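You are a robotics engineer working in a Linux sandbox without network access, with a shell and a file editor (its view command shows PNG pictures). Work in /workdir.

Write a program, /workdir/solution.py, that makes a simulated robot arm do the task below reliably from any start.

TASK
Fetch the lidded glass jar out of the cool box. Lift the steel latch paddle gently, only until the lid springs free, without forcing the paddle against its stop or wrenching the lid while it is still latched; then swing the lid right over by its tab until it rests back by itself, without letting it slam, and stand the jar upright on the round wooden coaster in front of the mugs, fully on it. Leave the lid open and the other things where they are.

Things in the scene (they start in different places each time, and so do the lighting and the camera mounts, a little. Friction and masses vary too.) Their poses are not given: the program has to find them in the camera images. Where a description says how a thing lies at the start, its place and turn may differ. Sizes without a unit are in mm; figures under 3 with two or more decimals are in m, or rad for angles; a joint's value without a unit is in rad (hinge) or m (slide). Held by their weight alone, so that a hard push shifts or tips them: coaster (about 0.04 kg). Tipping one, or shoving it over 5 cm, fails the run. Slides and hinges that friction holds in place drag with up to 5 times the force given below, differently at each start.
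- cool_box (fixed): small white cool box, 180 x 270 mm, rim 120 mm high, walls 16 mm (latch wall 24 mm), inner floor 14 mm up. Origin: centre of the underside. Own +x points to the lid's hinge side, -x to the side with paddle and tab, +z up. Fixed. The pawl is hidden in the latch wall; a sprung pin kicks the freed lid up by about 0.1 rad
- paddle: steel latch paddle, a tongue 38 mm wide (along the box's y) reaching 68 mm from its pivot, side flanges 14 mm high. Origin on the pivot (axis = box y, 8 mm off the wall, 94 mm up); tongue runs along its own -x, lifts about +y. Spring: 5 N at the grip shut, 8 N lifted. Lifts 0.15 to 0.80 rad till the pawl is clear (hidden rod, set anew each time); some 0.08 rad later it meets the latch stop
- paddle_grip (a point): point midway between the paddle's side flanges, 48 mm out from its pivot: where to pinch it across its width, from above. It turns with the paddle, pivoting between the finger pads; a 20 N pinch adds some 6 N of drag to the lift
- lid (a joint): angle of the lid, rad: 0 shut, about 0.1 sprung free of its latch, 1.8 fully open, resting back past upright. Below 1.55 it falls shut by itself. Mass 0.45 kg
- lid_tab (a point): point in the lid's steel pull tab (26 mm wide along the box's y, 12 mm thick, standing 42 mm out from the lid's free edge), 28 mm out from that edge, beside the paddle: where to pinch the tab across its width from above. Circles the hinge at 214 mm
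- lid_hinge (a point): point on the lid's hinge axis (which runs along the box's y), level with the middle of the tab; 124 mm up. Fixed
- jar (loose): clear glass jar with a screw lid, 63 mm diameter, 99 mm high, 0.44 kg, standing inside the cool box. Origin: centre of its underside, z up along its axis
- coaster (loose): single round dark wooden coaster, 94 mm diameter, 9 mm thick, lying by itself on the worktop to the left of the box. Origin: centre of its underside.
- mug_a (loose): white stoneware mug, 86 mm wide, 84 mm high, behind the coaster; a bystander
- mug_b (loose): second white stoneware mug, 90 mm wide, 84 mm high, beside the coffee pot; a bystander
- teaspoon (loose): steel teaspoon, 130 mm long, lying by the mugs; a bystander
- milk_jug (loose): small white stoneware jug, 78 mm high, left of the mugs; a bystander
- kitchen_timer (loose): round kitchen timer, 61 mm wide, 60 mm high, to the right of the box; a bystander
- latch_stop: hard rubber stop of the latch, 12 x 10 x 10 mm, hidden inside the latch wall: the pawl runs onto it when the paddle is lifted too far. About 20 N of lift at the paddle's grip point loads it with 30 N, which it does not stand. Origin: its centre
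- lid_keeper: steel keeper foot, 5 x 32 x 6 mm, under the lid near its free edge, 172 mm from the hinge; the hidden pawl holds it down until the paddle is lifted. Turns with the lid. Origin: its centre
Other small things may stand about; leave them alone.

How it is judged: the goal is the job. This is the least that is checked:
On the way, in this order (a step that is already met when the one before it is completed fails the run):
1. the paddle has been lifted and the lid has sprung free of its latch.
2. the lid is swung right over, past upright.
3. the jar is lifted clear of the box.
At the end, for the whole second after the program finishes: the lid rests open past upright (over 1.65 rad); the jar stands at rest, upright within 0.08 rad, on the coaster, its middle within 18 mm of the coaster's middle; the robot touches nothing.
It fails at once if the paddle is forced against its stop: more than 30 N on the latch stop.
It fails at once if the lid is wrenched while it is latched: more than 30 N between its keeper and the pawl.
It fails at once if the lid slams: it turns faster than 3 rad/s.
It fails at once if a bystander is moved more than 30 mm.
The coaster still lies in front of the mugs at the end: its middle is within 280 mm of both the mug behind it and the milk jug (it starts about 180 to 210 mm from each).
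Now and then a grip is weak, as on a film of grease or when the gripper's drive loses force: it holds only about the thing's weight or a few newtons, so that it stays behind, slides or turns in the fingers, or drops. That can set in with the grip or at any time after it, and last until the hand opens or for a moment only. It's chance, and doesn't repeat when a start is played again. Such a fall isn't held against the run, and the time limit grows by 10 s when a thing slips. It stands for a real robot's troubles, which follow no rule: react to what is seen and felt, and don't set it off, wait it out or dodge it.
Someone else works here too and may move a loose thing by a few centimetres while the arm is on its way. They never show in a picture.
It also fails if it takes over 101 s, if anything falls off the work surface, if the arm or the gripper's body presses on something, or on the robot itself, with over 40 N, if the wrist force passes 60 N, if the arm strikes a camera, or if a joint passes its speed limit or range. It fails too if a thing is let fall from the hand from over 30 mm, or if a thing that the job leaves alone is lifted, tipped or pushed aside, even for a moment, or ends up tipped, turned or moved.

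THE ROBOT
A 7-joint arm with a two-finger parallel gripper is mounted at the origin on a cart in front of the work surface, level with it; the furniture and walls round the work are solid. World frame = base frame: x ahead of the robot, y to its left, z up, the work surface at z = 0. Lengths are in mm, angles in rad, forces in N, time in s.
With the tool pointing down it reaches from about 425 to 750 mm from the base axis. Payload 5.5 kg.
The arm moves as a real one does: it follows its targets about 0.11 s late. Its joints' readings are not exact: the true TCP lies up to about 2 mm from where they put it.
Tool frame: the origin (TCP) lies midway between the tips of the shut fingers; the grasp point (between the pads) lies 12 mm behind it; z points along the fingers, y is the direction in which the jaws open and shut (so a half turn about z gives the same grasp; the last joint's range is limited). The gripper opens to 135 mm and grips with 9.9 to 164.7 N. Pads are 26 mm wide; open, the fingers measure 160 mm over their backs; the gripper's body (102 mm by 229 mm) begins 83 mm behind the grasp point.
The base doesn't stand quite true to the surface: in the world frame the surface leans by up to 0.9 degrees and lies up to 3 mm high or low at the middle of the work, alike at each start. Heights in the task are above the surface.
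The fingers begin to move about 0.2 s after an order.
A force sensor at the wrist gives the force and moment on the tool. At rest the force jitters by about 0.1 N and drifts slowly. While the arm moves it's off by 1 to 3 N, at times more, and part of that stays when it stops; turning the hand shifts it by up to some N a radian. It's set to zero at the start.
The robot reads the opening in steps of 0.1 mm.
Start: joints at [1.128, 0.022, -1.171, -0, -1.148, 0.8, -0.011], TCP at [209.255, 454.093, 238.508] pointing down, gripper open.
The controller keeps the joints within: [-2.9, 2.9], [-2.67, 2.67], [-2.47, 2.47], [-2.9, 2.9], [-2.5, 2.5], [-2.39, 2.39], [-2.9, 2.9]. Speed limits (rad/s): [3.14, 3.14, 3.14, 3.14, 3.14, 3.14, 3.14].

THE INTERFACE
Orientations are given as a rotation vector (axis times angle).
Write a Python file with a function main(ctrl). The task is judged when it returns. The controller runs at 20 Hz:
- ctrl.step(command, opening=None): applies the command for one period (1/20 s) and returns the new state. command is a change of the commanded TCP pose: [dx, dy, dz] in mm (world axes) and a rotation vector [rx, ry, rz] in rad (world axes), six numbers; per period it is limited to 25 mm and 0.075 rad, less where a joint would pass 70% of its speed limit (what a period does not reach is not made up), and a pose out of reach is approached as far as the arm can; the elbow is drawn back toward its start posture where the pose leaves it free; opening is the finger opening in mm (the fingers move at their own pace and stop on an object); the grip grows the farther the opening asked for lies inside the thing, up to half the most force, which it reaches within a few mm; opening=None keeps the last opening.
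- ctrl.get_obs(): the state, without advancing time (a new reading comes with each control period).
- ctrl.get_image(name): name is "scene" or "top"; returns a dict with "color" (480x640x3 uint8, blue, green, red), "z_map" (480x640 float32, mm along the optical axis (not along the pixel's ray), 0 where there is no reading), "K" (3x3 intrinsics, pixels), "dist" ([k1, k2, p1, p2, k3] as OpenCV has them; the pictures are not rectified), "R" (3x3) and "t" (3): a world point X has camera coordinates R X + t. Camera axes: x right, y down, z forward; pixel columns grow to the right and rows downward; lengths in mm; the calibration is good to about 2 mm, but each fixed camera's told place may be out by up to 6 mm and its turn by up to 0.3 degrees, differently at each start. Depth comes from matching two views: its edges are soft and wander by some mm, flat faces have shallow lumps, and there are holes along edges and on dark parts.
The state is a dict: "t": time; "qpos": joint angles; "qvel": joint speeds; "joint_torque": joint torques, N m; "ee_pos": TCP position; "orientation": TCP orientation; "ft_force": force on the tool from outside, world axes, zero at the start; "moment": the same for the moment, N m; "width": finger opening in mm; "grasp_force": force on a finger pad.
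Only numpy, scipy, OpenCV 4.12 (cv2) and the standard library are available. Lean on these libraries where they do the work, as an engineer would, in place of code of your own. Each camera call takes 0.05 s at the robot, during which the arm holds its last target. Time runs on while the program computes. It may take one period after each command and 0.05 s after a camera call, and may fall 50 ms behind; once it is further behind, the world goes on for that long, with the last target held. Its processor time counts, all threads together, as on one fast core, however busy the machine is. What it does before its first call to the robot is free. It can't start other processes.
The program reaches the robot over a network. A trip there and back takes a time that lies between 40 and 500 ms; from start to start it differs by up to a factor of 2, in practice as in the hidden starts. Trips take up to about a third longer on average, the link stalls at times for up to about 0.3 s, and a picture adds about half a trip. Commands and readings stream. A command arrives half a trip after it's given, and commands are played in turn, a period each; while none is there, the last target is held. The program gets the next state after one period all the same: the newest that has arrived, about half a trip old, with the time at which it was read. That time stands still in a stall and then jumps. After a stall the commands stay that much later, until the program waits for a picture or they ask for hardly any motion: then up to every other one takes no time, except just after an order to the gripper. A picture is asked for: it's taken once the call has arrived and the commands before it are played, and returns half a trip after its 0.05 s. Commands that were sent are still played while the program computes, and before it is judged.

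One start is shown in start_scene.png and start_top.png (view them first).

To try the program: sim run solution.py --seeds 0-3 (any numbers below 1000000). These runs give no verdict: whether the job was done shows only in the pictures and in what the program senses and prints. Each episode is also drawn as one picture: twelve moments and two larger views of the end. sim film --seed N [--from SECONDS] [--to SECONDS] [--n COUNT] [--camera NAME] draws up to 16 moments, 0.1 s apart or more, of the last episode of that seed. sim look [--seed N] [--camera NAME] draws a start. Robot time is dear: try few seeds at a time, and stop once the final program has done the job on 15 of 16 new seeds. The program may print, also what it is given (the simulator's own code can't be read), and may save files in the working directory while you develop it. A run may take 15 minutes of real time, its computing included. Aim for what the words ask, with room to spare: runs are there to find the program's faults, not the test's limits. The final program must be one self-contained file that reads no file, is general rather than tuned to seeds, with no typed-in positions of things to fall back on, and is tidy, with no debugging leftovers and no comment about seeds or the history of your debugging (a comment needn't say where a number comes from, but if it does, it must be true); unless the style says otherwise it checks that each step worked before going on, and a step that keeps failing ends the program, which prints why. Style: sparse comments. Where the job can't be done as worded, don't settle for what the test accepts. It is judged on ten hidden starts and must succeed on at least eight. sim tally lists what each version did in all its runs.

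View /workdir/start_scene.png

View /workdir/start_top.png

```bash
cd /workdir; ls -la; sim --help; sim run --help; sim look --help; sim film --help; nproc; python3 -c "import cv2,scipy,sys;print(cv2.__version__,scipy.__version__,sys.version)"
```

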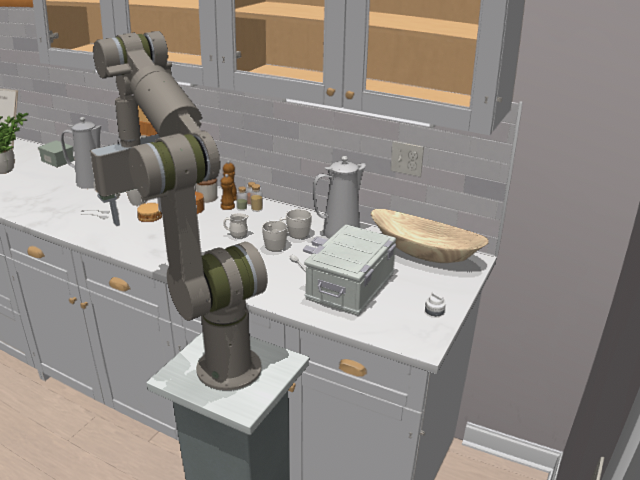

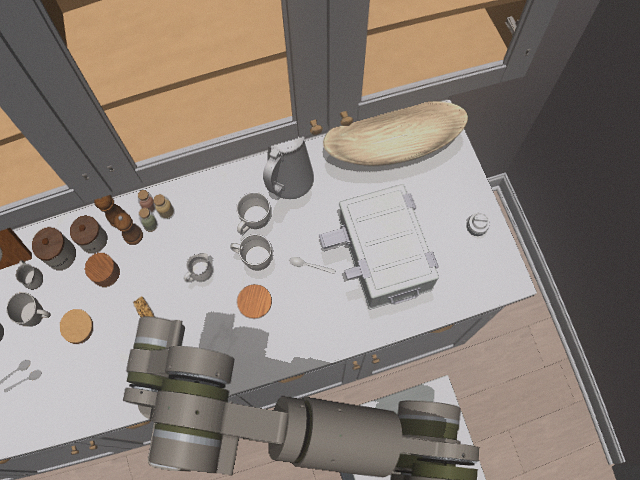

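```text
total 900
drwxr-xr-x  3 agent agent   4096 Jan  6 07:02 .
drwxr-xr-x 23 root  root    4096 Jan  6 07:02 ..
drwxr-xr-x  2 agent agent   4096 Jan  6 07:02 pics
-rw-r--r--  1 agent agent 379113 Jan  1  1970 start_scene.png
-rw-r--r--  1 agent agent 528168 Jan  1  1970 start_top.png
usage: sim [-h] {run,look,film,tally} ...

positional arguments:
  {run,look,film,tally}

options:
  -h, --help            show this help message and exit
usage: sim run [-h] [--seeds SEEDS] [--film] program

positional arguments:
  program

options:
  -h, --help     show this help message and exit
  --seeds SEEDS
  --film
usage: sim look [-h] [--seed SEED] [--camera CAMERA]

options:
  -h, --help       show this help message and exit
  --seed SEED
  --camera CAMERA
usage: sim film [-h] [--seed SEED] [--from START] [--to STOP] [--n N]
                [--camera CAMERA]

options:
  -h, --help       show this help message and exit
  --seed SEED
  --from START
  --to STOP
  --n N
  --camera CAMERA
4
4.12.0 1.16.1 3.13.15 (main, Aug  5 2026, 12:25:43) [GCC 15.3.0]
```

```bash
cd /workdir; mkdir -p d; cat > cap.py <<'E'
import numpy as np, pickle, time, os
def main(ctrl):
    o=ctrl.get_obs(); print(o)
    D={'obs':o}
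    for n in ('top','scene'):
        D[n]=[ctrl.get_image(n) for _ in range(3)]
        print(ctrl.get_obs()['t'])
    k=len(os.listdir('d'))
    pickle.dump(D,open(f'd/c{k}_{time.time_ns()%100000}.pk','wb'))
    for n in ('top','scene'):
        i=D[n][0]; print(n,i['K'],i['dist'],i['R'],-i['R'].T@i['t'])
E
sim run cap.py --seeds 0-3; ls d pics
```

```text
seed 0: ran (2.61 s)
  peaks (forces smoothed over 0.04 s; joint_speed as a share of its limit): {'wrist_N': 0.05, 'joint_speed': 0.0}
  printed:
    {'t': 0.0, 'qpos': array([ 1.12758911e+00,  2.29744296e-02, -1.17155797e+00,  7.14597114e-05,
           -1.14815113e+00,  8.00188447e-01, -1.13894264e-02]), 'qvel': array([-2.74495403e-03, -1.24331366e-03, -2.51027527e-03, -5.93683513e-05,
            1.57329050e-03,  4.27514667e-03,  7.05228758e-04]), 'joint_torque': array([ 4.15038579e-01, -4.02320097e+01,  4.71557816e+01, -2.06479034e+00,
            5.79147093e+00, -3.75555771e-02,  3.36451362e-03]), 'ee_pos': array([209.08154395, 453.79910732, 237.97074753]), 'orientation': array([ 1.69338360e+00, -2.64480946e+00,  9.75329608e-04]), 'ft_force': array([0., 0., 0.]), 'moment': array([-0.00278157, -0.00179922, -0.00418392]), 'grasp_force': 0.0, 'width': 135.219}
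    0.6
    1.25
    top [[638.88122694   0.         323.30183459]
     [  0.         638.88122694 238.54254568]
     [  0.           0.           1.        ]] [-0.22378945  0.          0.          0.          0.        ] [[-0.29581967 -0.95521321  0.00764542]
     [-0.89032077  0.27280523 -0.36456307]
     [ 0.34614975 -0.11465181 -0.93114731]] [  27.25226258  252.82043614 1648.69461866]
    scene [[638.10079993   0.         321.28637178]
     [  0.         638.10079993 237.51692771]
     [  0.           0.           1.        ]] [-0.20620224  0.          0.          0.          0.        ] [[ 0.44395793 -0.89585995 -0.01833845]
     [-0.4271842  -0.19361896 -0.88319044]
     [ 0.78766428  0.3999333  -0.46865589]] [-1052.66405862  -795.69056969  1069.46811563]
seed 1: ran (2.31 s)
  peaks (forces smoothed over 0.04 s; joint_speed as a share of its limit): {'wrist_N': 0.05, 'joint_speed': 0.0}
  printed:
    {'t': 0.0, 'qpos': array([ 1.12759587e+00,  2.29806214e-02, -1.17156739e+00,  6.47346232e-05,
           -1.14814922e+00,  8.00206318e-01, -1.14027806e-02]), 'qvel': array([-0.00232433, -0.00017507,  0.00297764,  0.00242905,  0.00193436,
            0.00209175,  0.00152932]), 'joint_torque': array([ 4.15566995e-01, -4.02280778e+01,  4.71576718e+01, -2.06010983e+00,
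            5.79497344e+00, -3.60454453e-02,  3.30295037e-03]), 'ee_pos': array([209.07726104, 453.78995097, 237.96330687]), 'orientation': array([ 1.69339426e+00, -2.64477475e+00,  1.00990228e-03]), 'ft_force': array([0., 0., 0.]), 'moment': array([ 0.00412874, -0.00944636,  0.0027948 ]), 'grasp_force': 0.0, 'width': 135.219}
    0.4667
    0.9667
    top [[638.88122694   0.         323.30183459]
     [  0.         638.88122694 238.54254568]
     [  0.           0.           1.        ]] [-0.22378945  0.          0.          0.          0.        ] [[-0.34929384 -0.93700152 -0.00468543]
     [-0.8775636   0.32888125 -0.34888287]
     [ 0.32844474 -0.11775088 -0.93715462]] [  27.06416454  242.09391637 1644.29583321]
    scene [[638.10079993   0.         321.28637178]
     [  0.         638.10079993 237.51692771]
     [  0.           0.           1.        ]] [-0.20620224  0.          0.          0.          0.        ] [[ 0.45708097 -0.88940051  0.00661119]
     [-0.41108206 -0.21784328 -0.8851869 ]
     [ 0.78872589  0.40188435 -0.46518862]] [-1036.51431748  -777.28421834  1072.11825664]
seed 2: ran (2.58 s)
  peaks (forces smoothed over 0.04 s; joint_speed as a share of its limit): {'wrist_N': 0.05, 'joint_speed': 0.0}
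  printed:
    {'t': 0.0, 'qpos': array([ 1.12760496e+00,  2.29808527e-02, -1.17156305e+00,  7.08296745e-05,
           -1.14815657e+00,  8.00211738e-01, -1.13982780e-02]), 'qvel': array([ 0.0019246 ,  0.0009726 ,  0.00159576, -0.00215639,  0.00157927,
            0.00062405,  0.00064016]), 'joint_torque': array([ 4.14967646e-01, -4.02316868e+01,  4.71517953e+01, -2.06483323e+00,
            5.79254812e+00, -3.72887234e-02, -8.88476651e-04]), 'ee_pos': array([209.06842161, 453.78917904, 237.96453014]), 'orientation': array([ 1.69339772e+00, -2.64476025e+00,  1.00956159e-03]), 'ft_force': array([0., 0., 0.]), 'moment': array([ 0.00103981,  0.00542474, -0.00295452]), 'grasp_force': 0.0, 'width': 135.219}
    0.5833
    1.2333
    top [[638.88122694   0.         323.30183459]
     [  0.         638.88122694 238.54254568]
     [  0.           0.           1.        ]] [-0.22378945  0.          0.          0.          0.        ] [[-0.32185477 -0.94676099 -0.00728968]
     [-0.88307382  0.30296302 -0.35832114]
     [ 0.34145298 -0.10889005 -0.93356993]] [  13.10442106  234.80266319 1673.11353448]
    scene [[638.10079993   0.         321.28637178]
     [  0.         638.10079993 237.51692771]
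     [  0.           0.           1.        ]] [-0.20620224  0.          0.          0.          0.        ] [[ 0.45857902 -0.88856193  0.01276677]
     [-0.41158658 -0.225105   -0.88313319]
     [ 0.78759239  0.39973172 -0.46894859]] [-1057.39788318  -795.92118176  1078.02468151]
seed 3: ran (2.38 s)
  peaks (forces smoothed over 0.04 s; joint_speed as a share of its limit): {'wrist_N': 0.05, 'joint_speed': 0.0}
  printed:
    {'t': 0.0, 'qpos': array([ 1.12759841e+00,  2.29796370e-02, -1.17156980e+00,  7.00618765e-05,
           -1.14814013e+00,  8.00202758e-01, -1.13961475e-02]), 'qvel': array([ 0.00042313,  0.00154031, -0.0006957 , -0.00148667,  0.00018569,
           -0.00184183,  0.00026505]), 'joint_torque': array([ 4.18959567e-01, -4.02300077e+01,  4.71538481e+01, -2.06842406e+00,
            5.79244590e+00, -3.50065399e-02,  4.12355833e-03]), 'ee_pos': array([209.07593989, 453.79646966, 237.96342291]), 'orientation': array([ 1.69339517e+00, -2.64478237e+00,  9.93972521e-04]), 'ft_force': array([0., 0., 0.]), 'moment': array([-0.00274785, -0.00382001, -0.00584146]), 'grasp_force': 0.0, 'width': 135.219}
    0.4917
    1.0333
    top [[638.88122694   0.         323.30183459]
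     [  0.         638.88122694 238.54254568]
     [  0.           0.           1.        ]] [-0.22378945  0.          0.          0.          0.        ] [[-0.30312082 -0.95294064  0.00468117]
     [-0.89271395  0.28223767 -0.35128864]
     [ 0.33343602 -0.11066185 -0.93625551]] [  28.39505112  234.3359355  1668.15670102]
    scene [[638.10079993   0.         321.28637178]
     [  0.         638.10079993 237.51692771]
     [  0.           0.           1.        ]] [-0.20620224  0.          0.          0.          0.        ] [[ 0.47628536 -0.87859383  0.03500186]
     [-0.39588358 -0.24981236 -0.88366848]
     [ 0.78512957  0.4070217  -0.46680284]] [-1047.8790774   -784.21063058  1082.27069062]
4 run
d:
c0_80394.pk
c1_59694.pk
c2_25794.pk
c3_57349.pk

pics:
```

```bash
cd /workdir; cat > v.py <<'E'
import numpy as np, cv2, pickle, glob
def load(k): return pickle.load(open(glob.glob(f'd/c{k}_*')[0],'rb'))
def cloud(im):
    u,v=np.meshgrid(np.arange(640.),np.arange(480.))
    n=cv2.undistortPointsIter(np.stack([u,v],-1).reshape(-1,1,2),im['K'],np.array(im['dist']),None,None,(3,30,1e-8)).reshape(480,640,2)
    z=im['z_map']
    P=np.dstack([n*z[...,None],z])
    return (P-im['t'])@im['R']
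def proj(im,X):
    c=X@im['R'].T+im['t']; n=c[...,:2]/c[...,2:]
    n=n*(1+im['dist'][0]*(n**2).sum(-1,keepdims=True))
    return n*[im['K'][0,0],im['K'][1,1]]+im['K'][:2,2]
def ortho(im,z,x0,x1,y0,y1,s=1):
    X,Y=np.meshgrid(np.arange(x1,x0,-s),np.arange(y1,y0,-s),indexing='ij')
    p=proj(im,np.dstack([X,Y,X*0+z])).astype('f4')
    return cv2.remap(im['color'],p[...,0],p[...,1],cv2.INTER_CUBIC)
E
python3 -c "
from v import *
rows=[]
for k in range(4):
    D=load(k); im=D['top'][0]; P=cloud(im)
    c=cv2.resize(im['color'][160:340,210:470],None,fx=3,fy=3,interpolation=cv2.INTER_CUBIC)
    h=cv2.applyColorMap(np.clip((P[...,2]+15)*1.5,0,255).astype('u1'),cv2.COLORMAP_TURBO); h[im['z_map']==0]=0
    h=cv2.resize(h[160:340,210:470],None,fx=3,fy=3,interpolation=cv2.INTER_NEAREST)
    rows.append(np.hstack([c,h]))
    print(np.std(D['top'][0]['z_map'][230:260,380:400]-D['top'][1]['z_map'][230:260,380:400]),np.std(P[230:260,380:400,2]))
cv2.imwrite('a.png',np.vstack(rows[:2]));cv2.imwrite('b.png',np.vstack(rows[2:]))
rows=[]
for k in range(2):
    D=load(k); im=D['scene'][0]; P=cloud(im)
    c=cv2.resize(im['color'][190:330,230:430],None,fx=4,fy=4,interpolation=cv2.INTER_CUBIC)
    h=cv2.applyColorMap(np.clip((P[...,2]+15)*1.5,0,255).astype('u1'),cv2.COLORMAP_TURBO); h[im['z_map']==0]=0
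    h=cv2.resize(h[190:330,230:430],None,fx=4,fy=4,interpolation=cv2.INTER_NEAREST)
    rows.append(np.hstack([c,h]))
cv2.imwrite('c.png',np.vstack(rows))
"
```

View /workdir/a.png

View /workdir/b.png

View /workdir/c.png

```text
129.44986 122.57487048965508
133.69696 62.517014093405265
147.87346 62.38908920520172
421.30307 426.4192742271357
```

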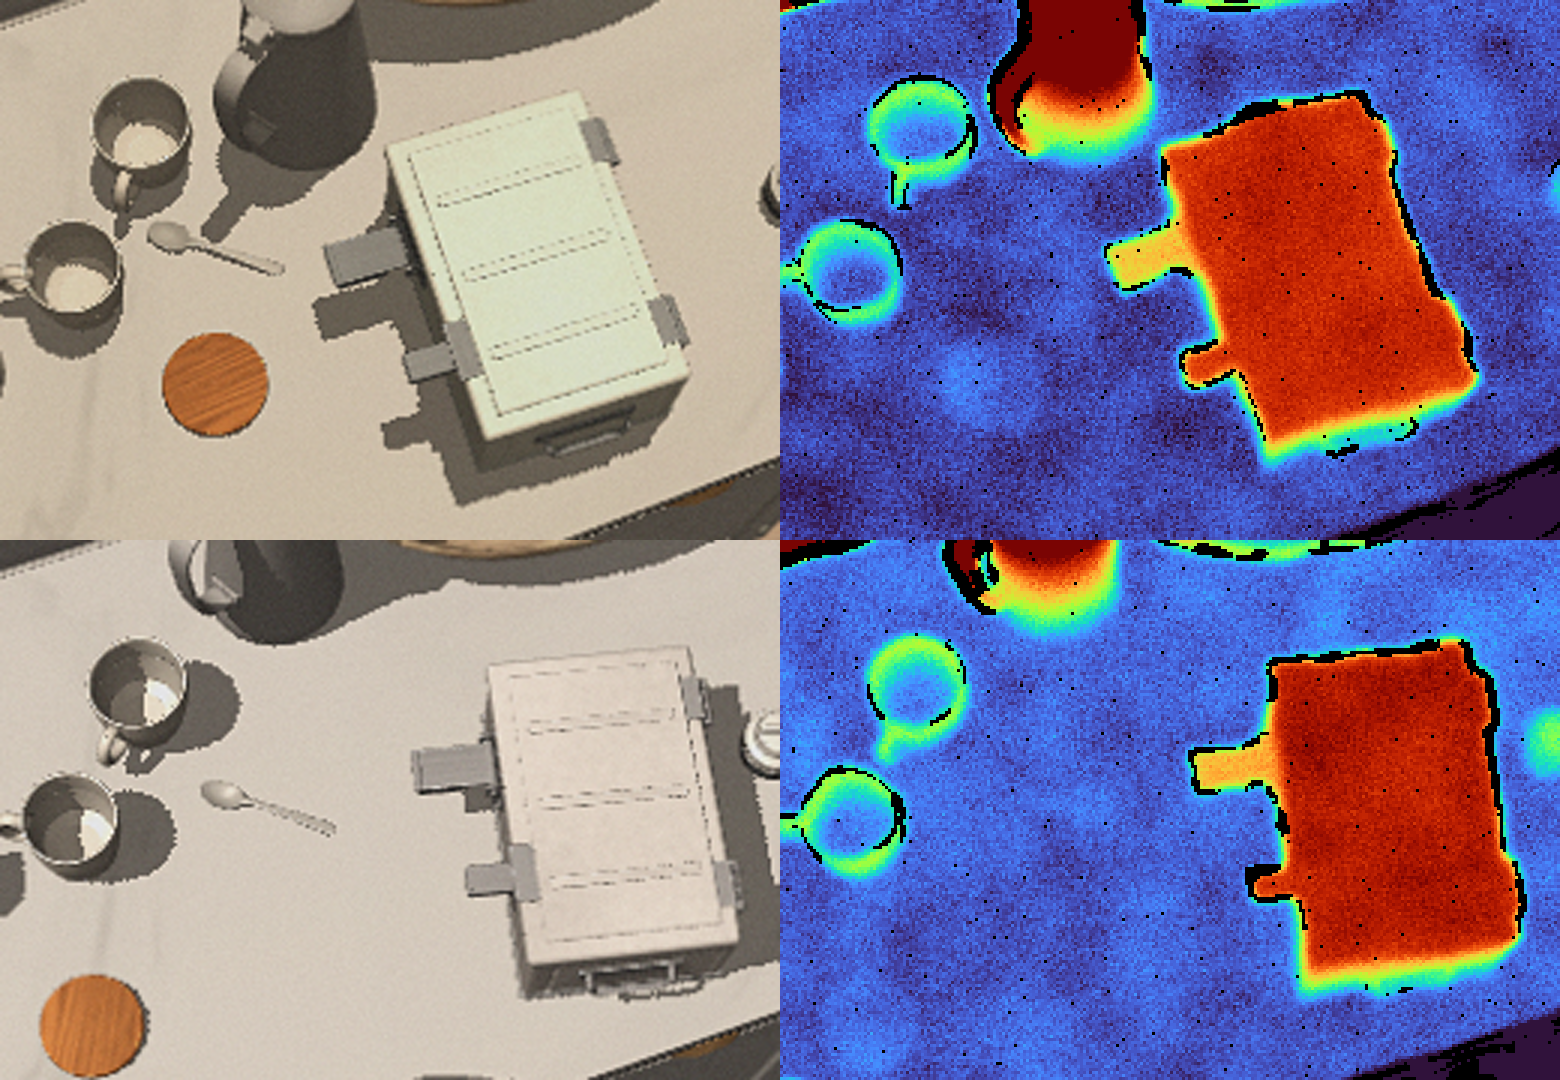

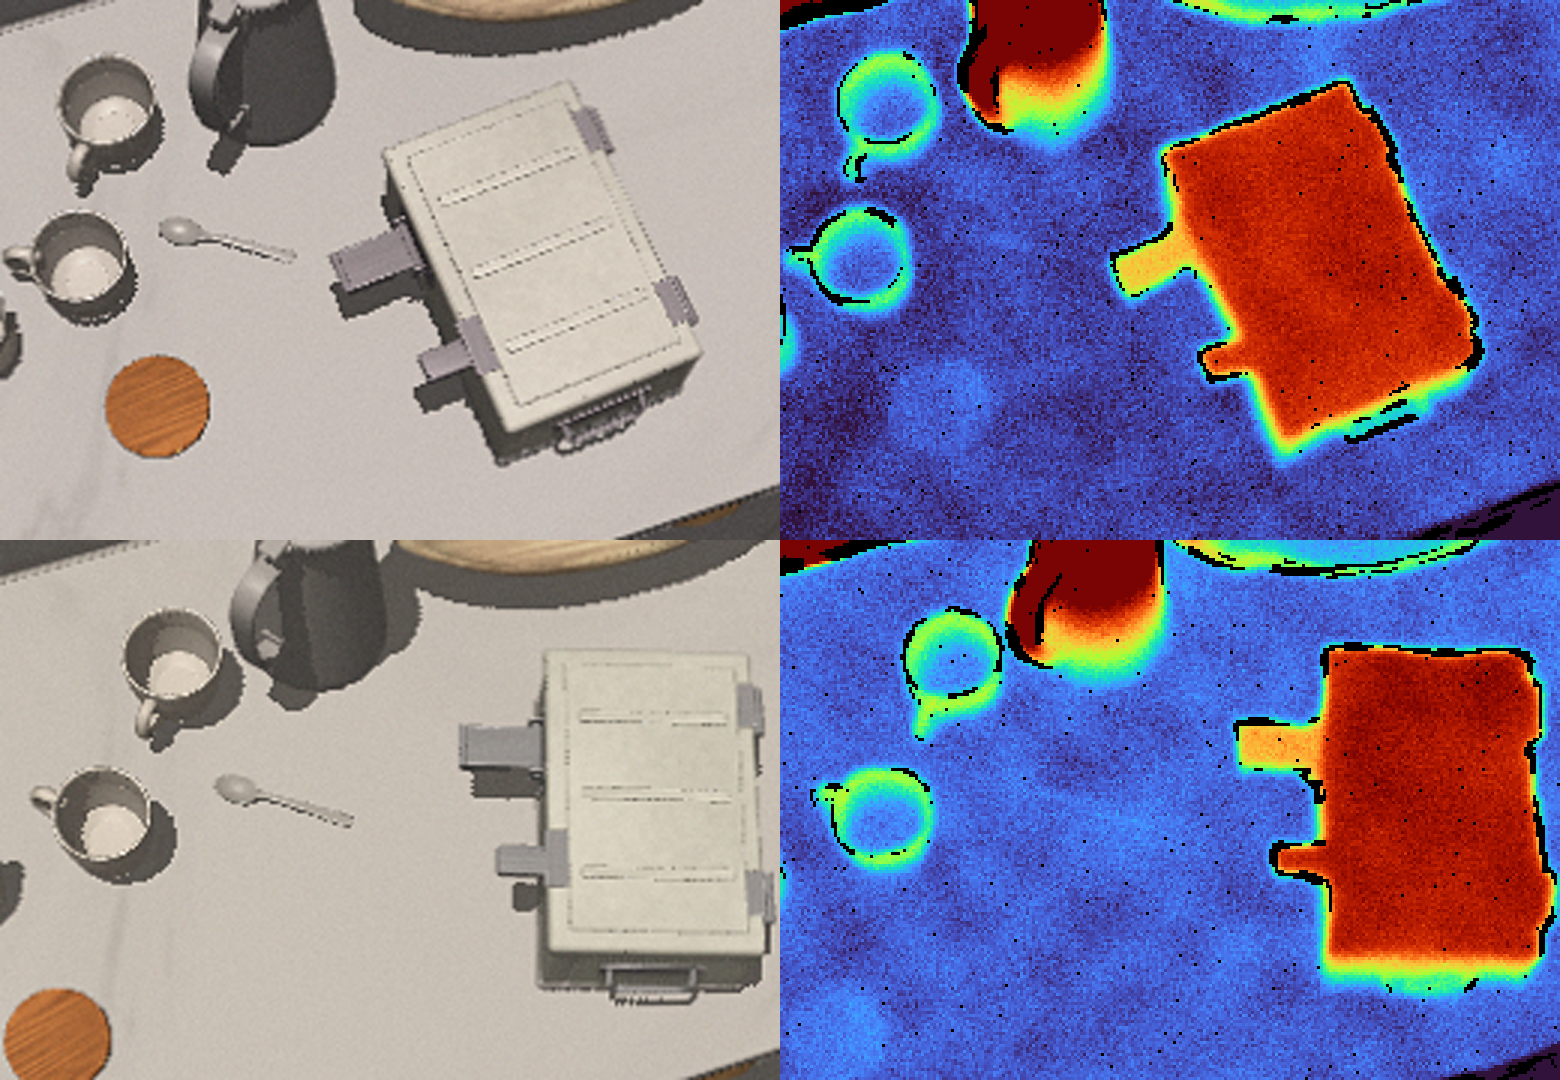

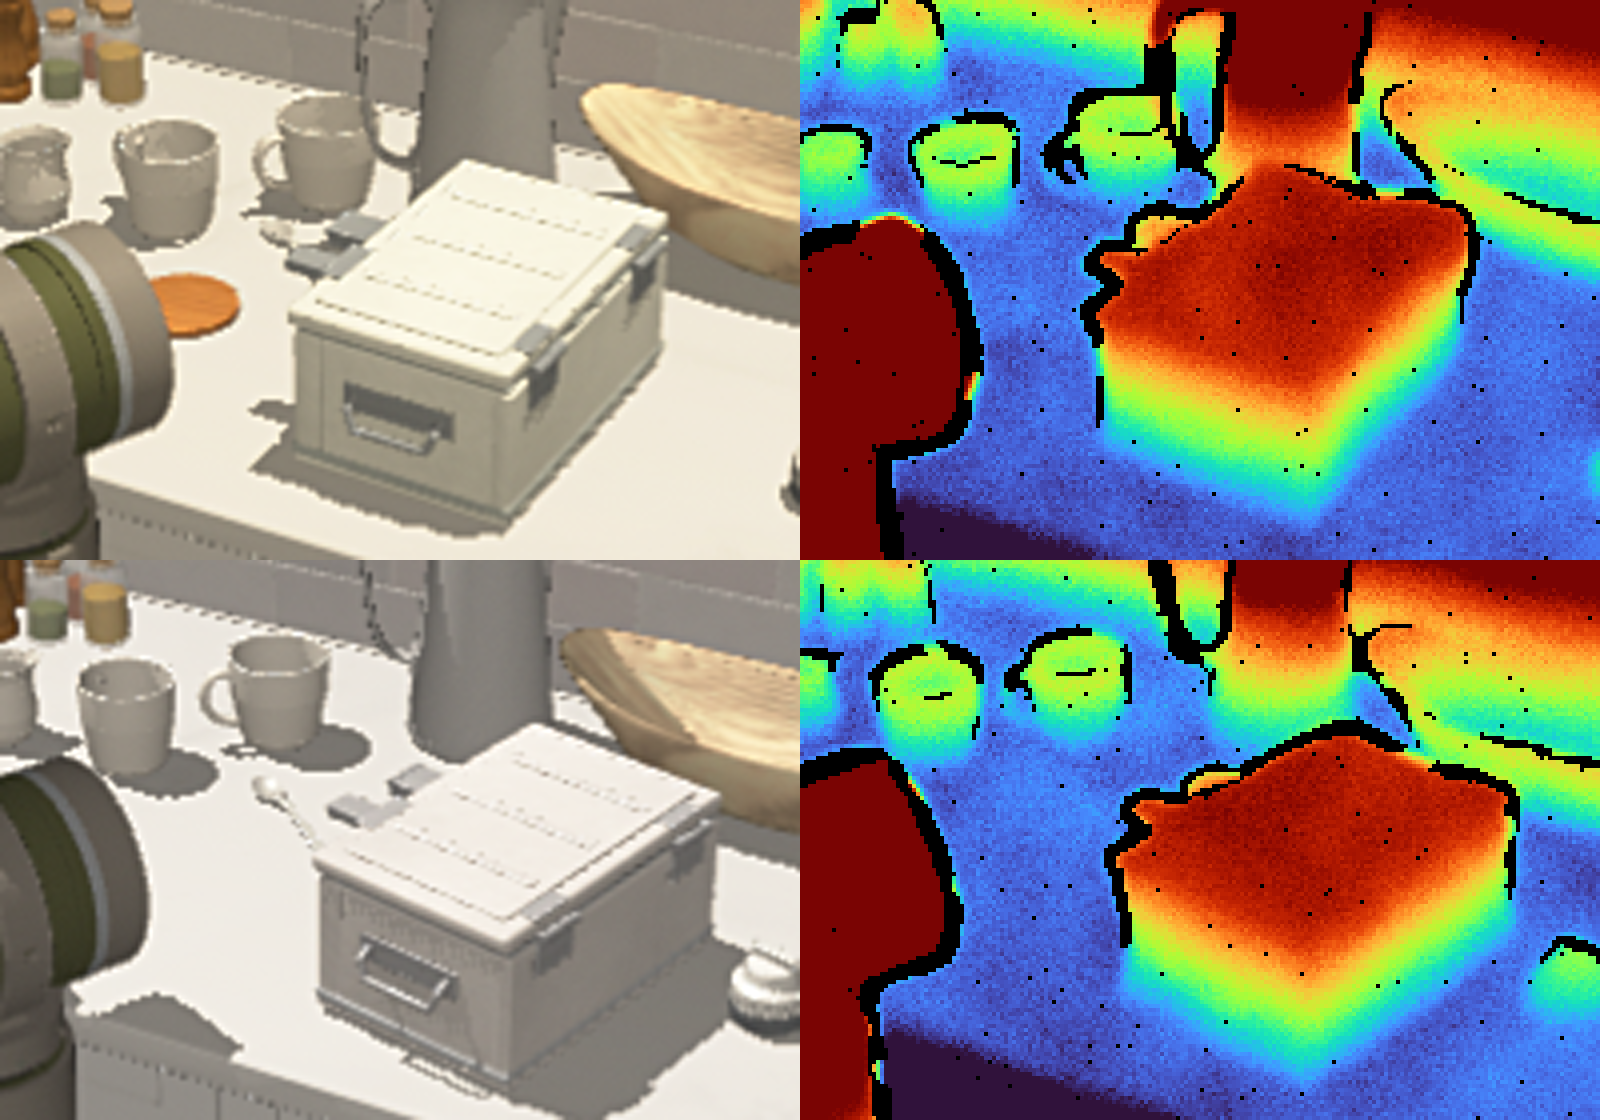

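```bash
cd /workdir; cat > g.py <<'E'
from v import *
from scipy import ndimage as ni
rows=[];rows2=[]
for k in range(4):
    D=load(k); im=dict(D['top'][0])
    Z=np.stack([i['z_map'] for i in D['top']]); im['z_map']=Z.sum(0)/np.maximum((Z>0).sum(0),1)
    im['color']=np.mean([i['color'] for i in D['top']],0).astype('u1')
    P=cloud(im); ok=im['z_map']>0
    m=ok&(P[...,0]>300)&(P[...,0]<800)&(abs(P[...,1])<600)&(abs(P[...,2])<25)
    A=np.c_[P[m][:,:2],np.ones(m.sum())];z=P[m][:,2];w=np.ones(len(z),bool)
    for _ in range(5):
        c=np.linalg.lstsq(A[w],z[w],rcond=None)[0];w=abs(A@c-z)<6
    h=P[...,2]-P[...,:2]@c[:2]-c[2]
    m=ok&(h>120)&(h<155)&(P[...,0]>300)&(P[...,0]<800)
    m=cv2.morphologyEx(m.astype('u1'),cv2.MORPH_CLOSE,np.ones((3,3)))
    mo=cv2.morphologyEx(m,cv2.MORPH_OPEN,cv2.getStructuringElement(2,(19,19)))
    l,n=ni.label(mo);b=(l==np.argmax(np.bincount(l.ravel())[1:])+1)&ok
    r=cv2.minAreaRect(P[b][:,:2].astype('f4'))
    a=np.radians(r[2]);ex=np.array([np.cos(a),np.sin(a)])
    if r[1][0]>r[1][1]: ex=np.array([-ex[1],ex[0]])
    if ex[1]>0: ex=-ex
    ey=np.array([-ex[1],ex[0]])
    z0=np.array(r[0])@c[:2]+c[2]
    print(k,c,z0,r,ex,np.median(h[b]))
    q=np.dstack([(P[...,:2]-r[0])@ex,(P[...,:2]-r[0])@ey])
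    for nm,(x0,x1,y0,y1) in dict(pad=(-150,-115,-100,150),).items():
        s=ok&(q[...,0]>x0)&(q[...,0]<x1)&(q[...,1]>0)&(q[...,1]<100)&(h>80); print('pad',np.median(h[s]),np.median(q[s],0))
        s=ok&(q[...,0]>-130)&(q[...,0]<-105)&(q[...,1]<0)&(q[...,1]>-120)&(h>110); print('tab',np.median(h[s]),np.median(q[s],0))
    r_=[]
    for zz in (134,100):
        X,Y=np.meshgrid(np.arange(-200,130,.8),np.arange(160,-160,-.8))
        W=np.dstack([np.array(r[0])+X[...,None]*ex+Y[...,None]*ey,X*0+z0+zz])
        p=proj(im,W).astype('f4');o=cv2.remap(im['color'],p[...,0],p[...,1],cv2.INTER_CUBIC)
        for x in range(-200,130,50): cv2.line(o,(int((x+200)/.8),0),(int((x+200)/.8),400),(0,0,255),1)
        for y in range(-150,160,50): cv2.line(o,(0,int((160-y)/.8)),(420,int((160-y)/.8)),(0,0,255),1)
        r_.append(o)
    rows.append(np.vstack(r_))
cv2.imwrite('a.png',np.hstack(rows))
E
python3 g.py
```

View /workdir/a.png

```text
0 [ 7.18918807e-03 -5.00382644e-03 -6.10740216e+00] -2.1477560493856855 ((484.55194091796875, -95.14939880371094), (191.64488220214844, 276.63543701171875), 86.49951934814453) [-0.06105691 -0.99813429] 140.49128770346312
pad 96.69317252528414 [-133.25376176   52.65232653]
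tab 130.33229025194316 [-118.3104479   -63.54948574]
1 [ 0.01219098 -0.00555112 -2.03560798] 4.70022818128381 ((481.0289306640625, -157.017333984375), (193.41299438476562, 277.11138916015625), 76.21446228027344) [-0.23828832 -0.97119446] 139.27861301959015
pad 94.55476248268013 [-132.79982045   53.25564008]
tab 127.96715939904882 [-115.19549132  -66.19229465]
2 [ 0.00543492 -0.01103762 -4.77633009] -0.8203145261357494 ((514.8515625, -104.89933013916016), (276.1295471191406, 194.85394287109375), 4.180807113647461) [ 0.07290411 -0.99733895] 141.62189838745107
pad 95.8654191177782 [-132.51312724   50.66550775]
tab 130.30369192008422 [-116.49288427  -60.26735258]
3 [ 0.00715599 -0.0071515   0.87322058] 5.7090480917490005 ((494.5135192871094, -181.3733367919922), (193.7909393310547, 274.955078125), 71.16220092773438) [-0.32289015 -0.94643645] 140.40033813460403
pad 94.7806594663168 [-133.20228072   55.08266621]
tab 130.7812796082467 [-117.92046745  -60.04610127]
```

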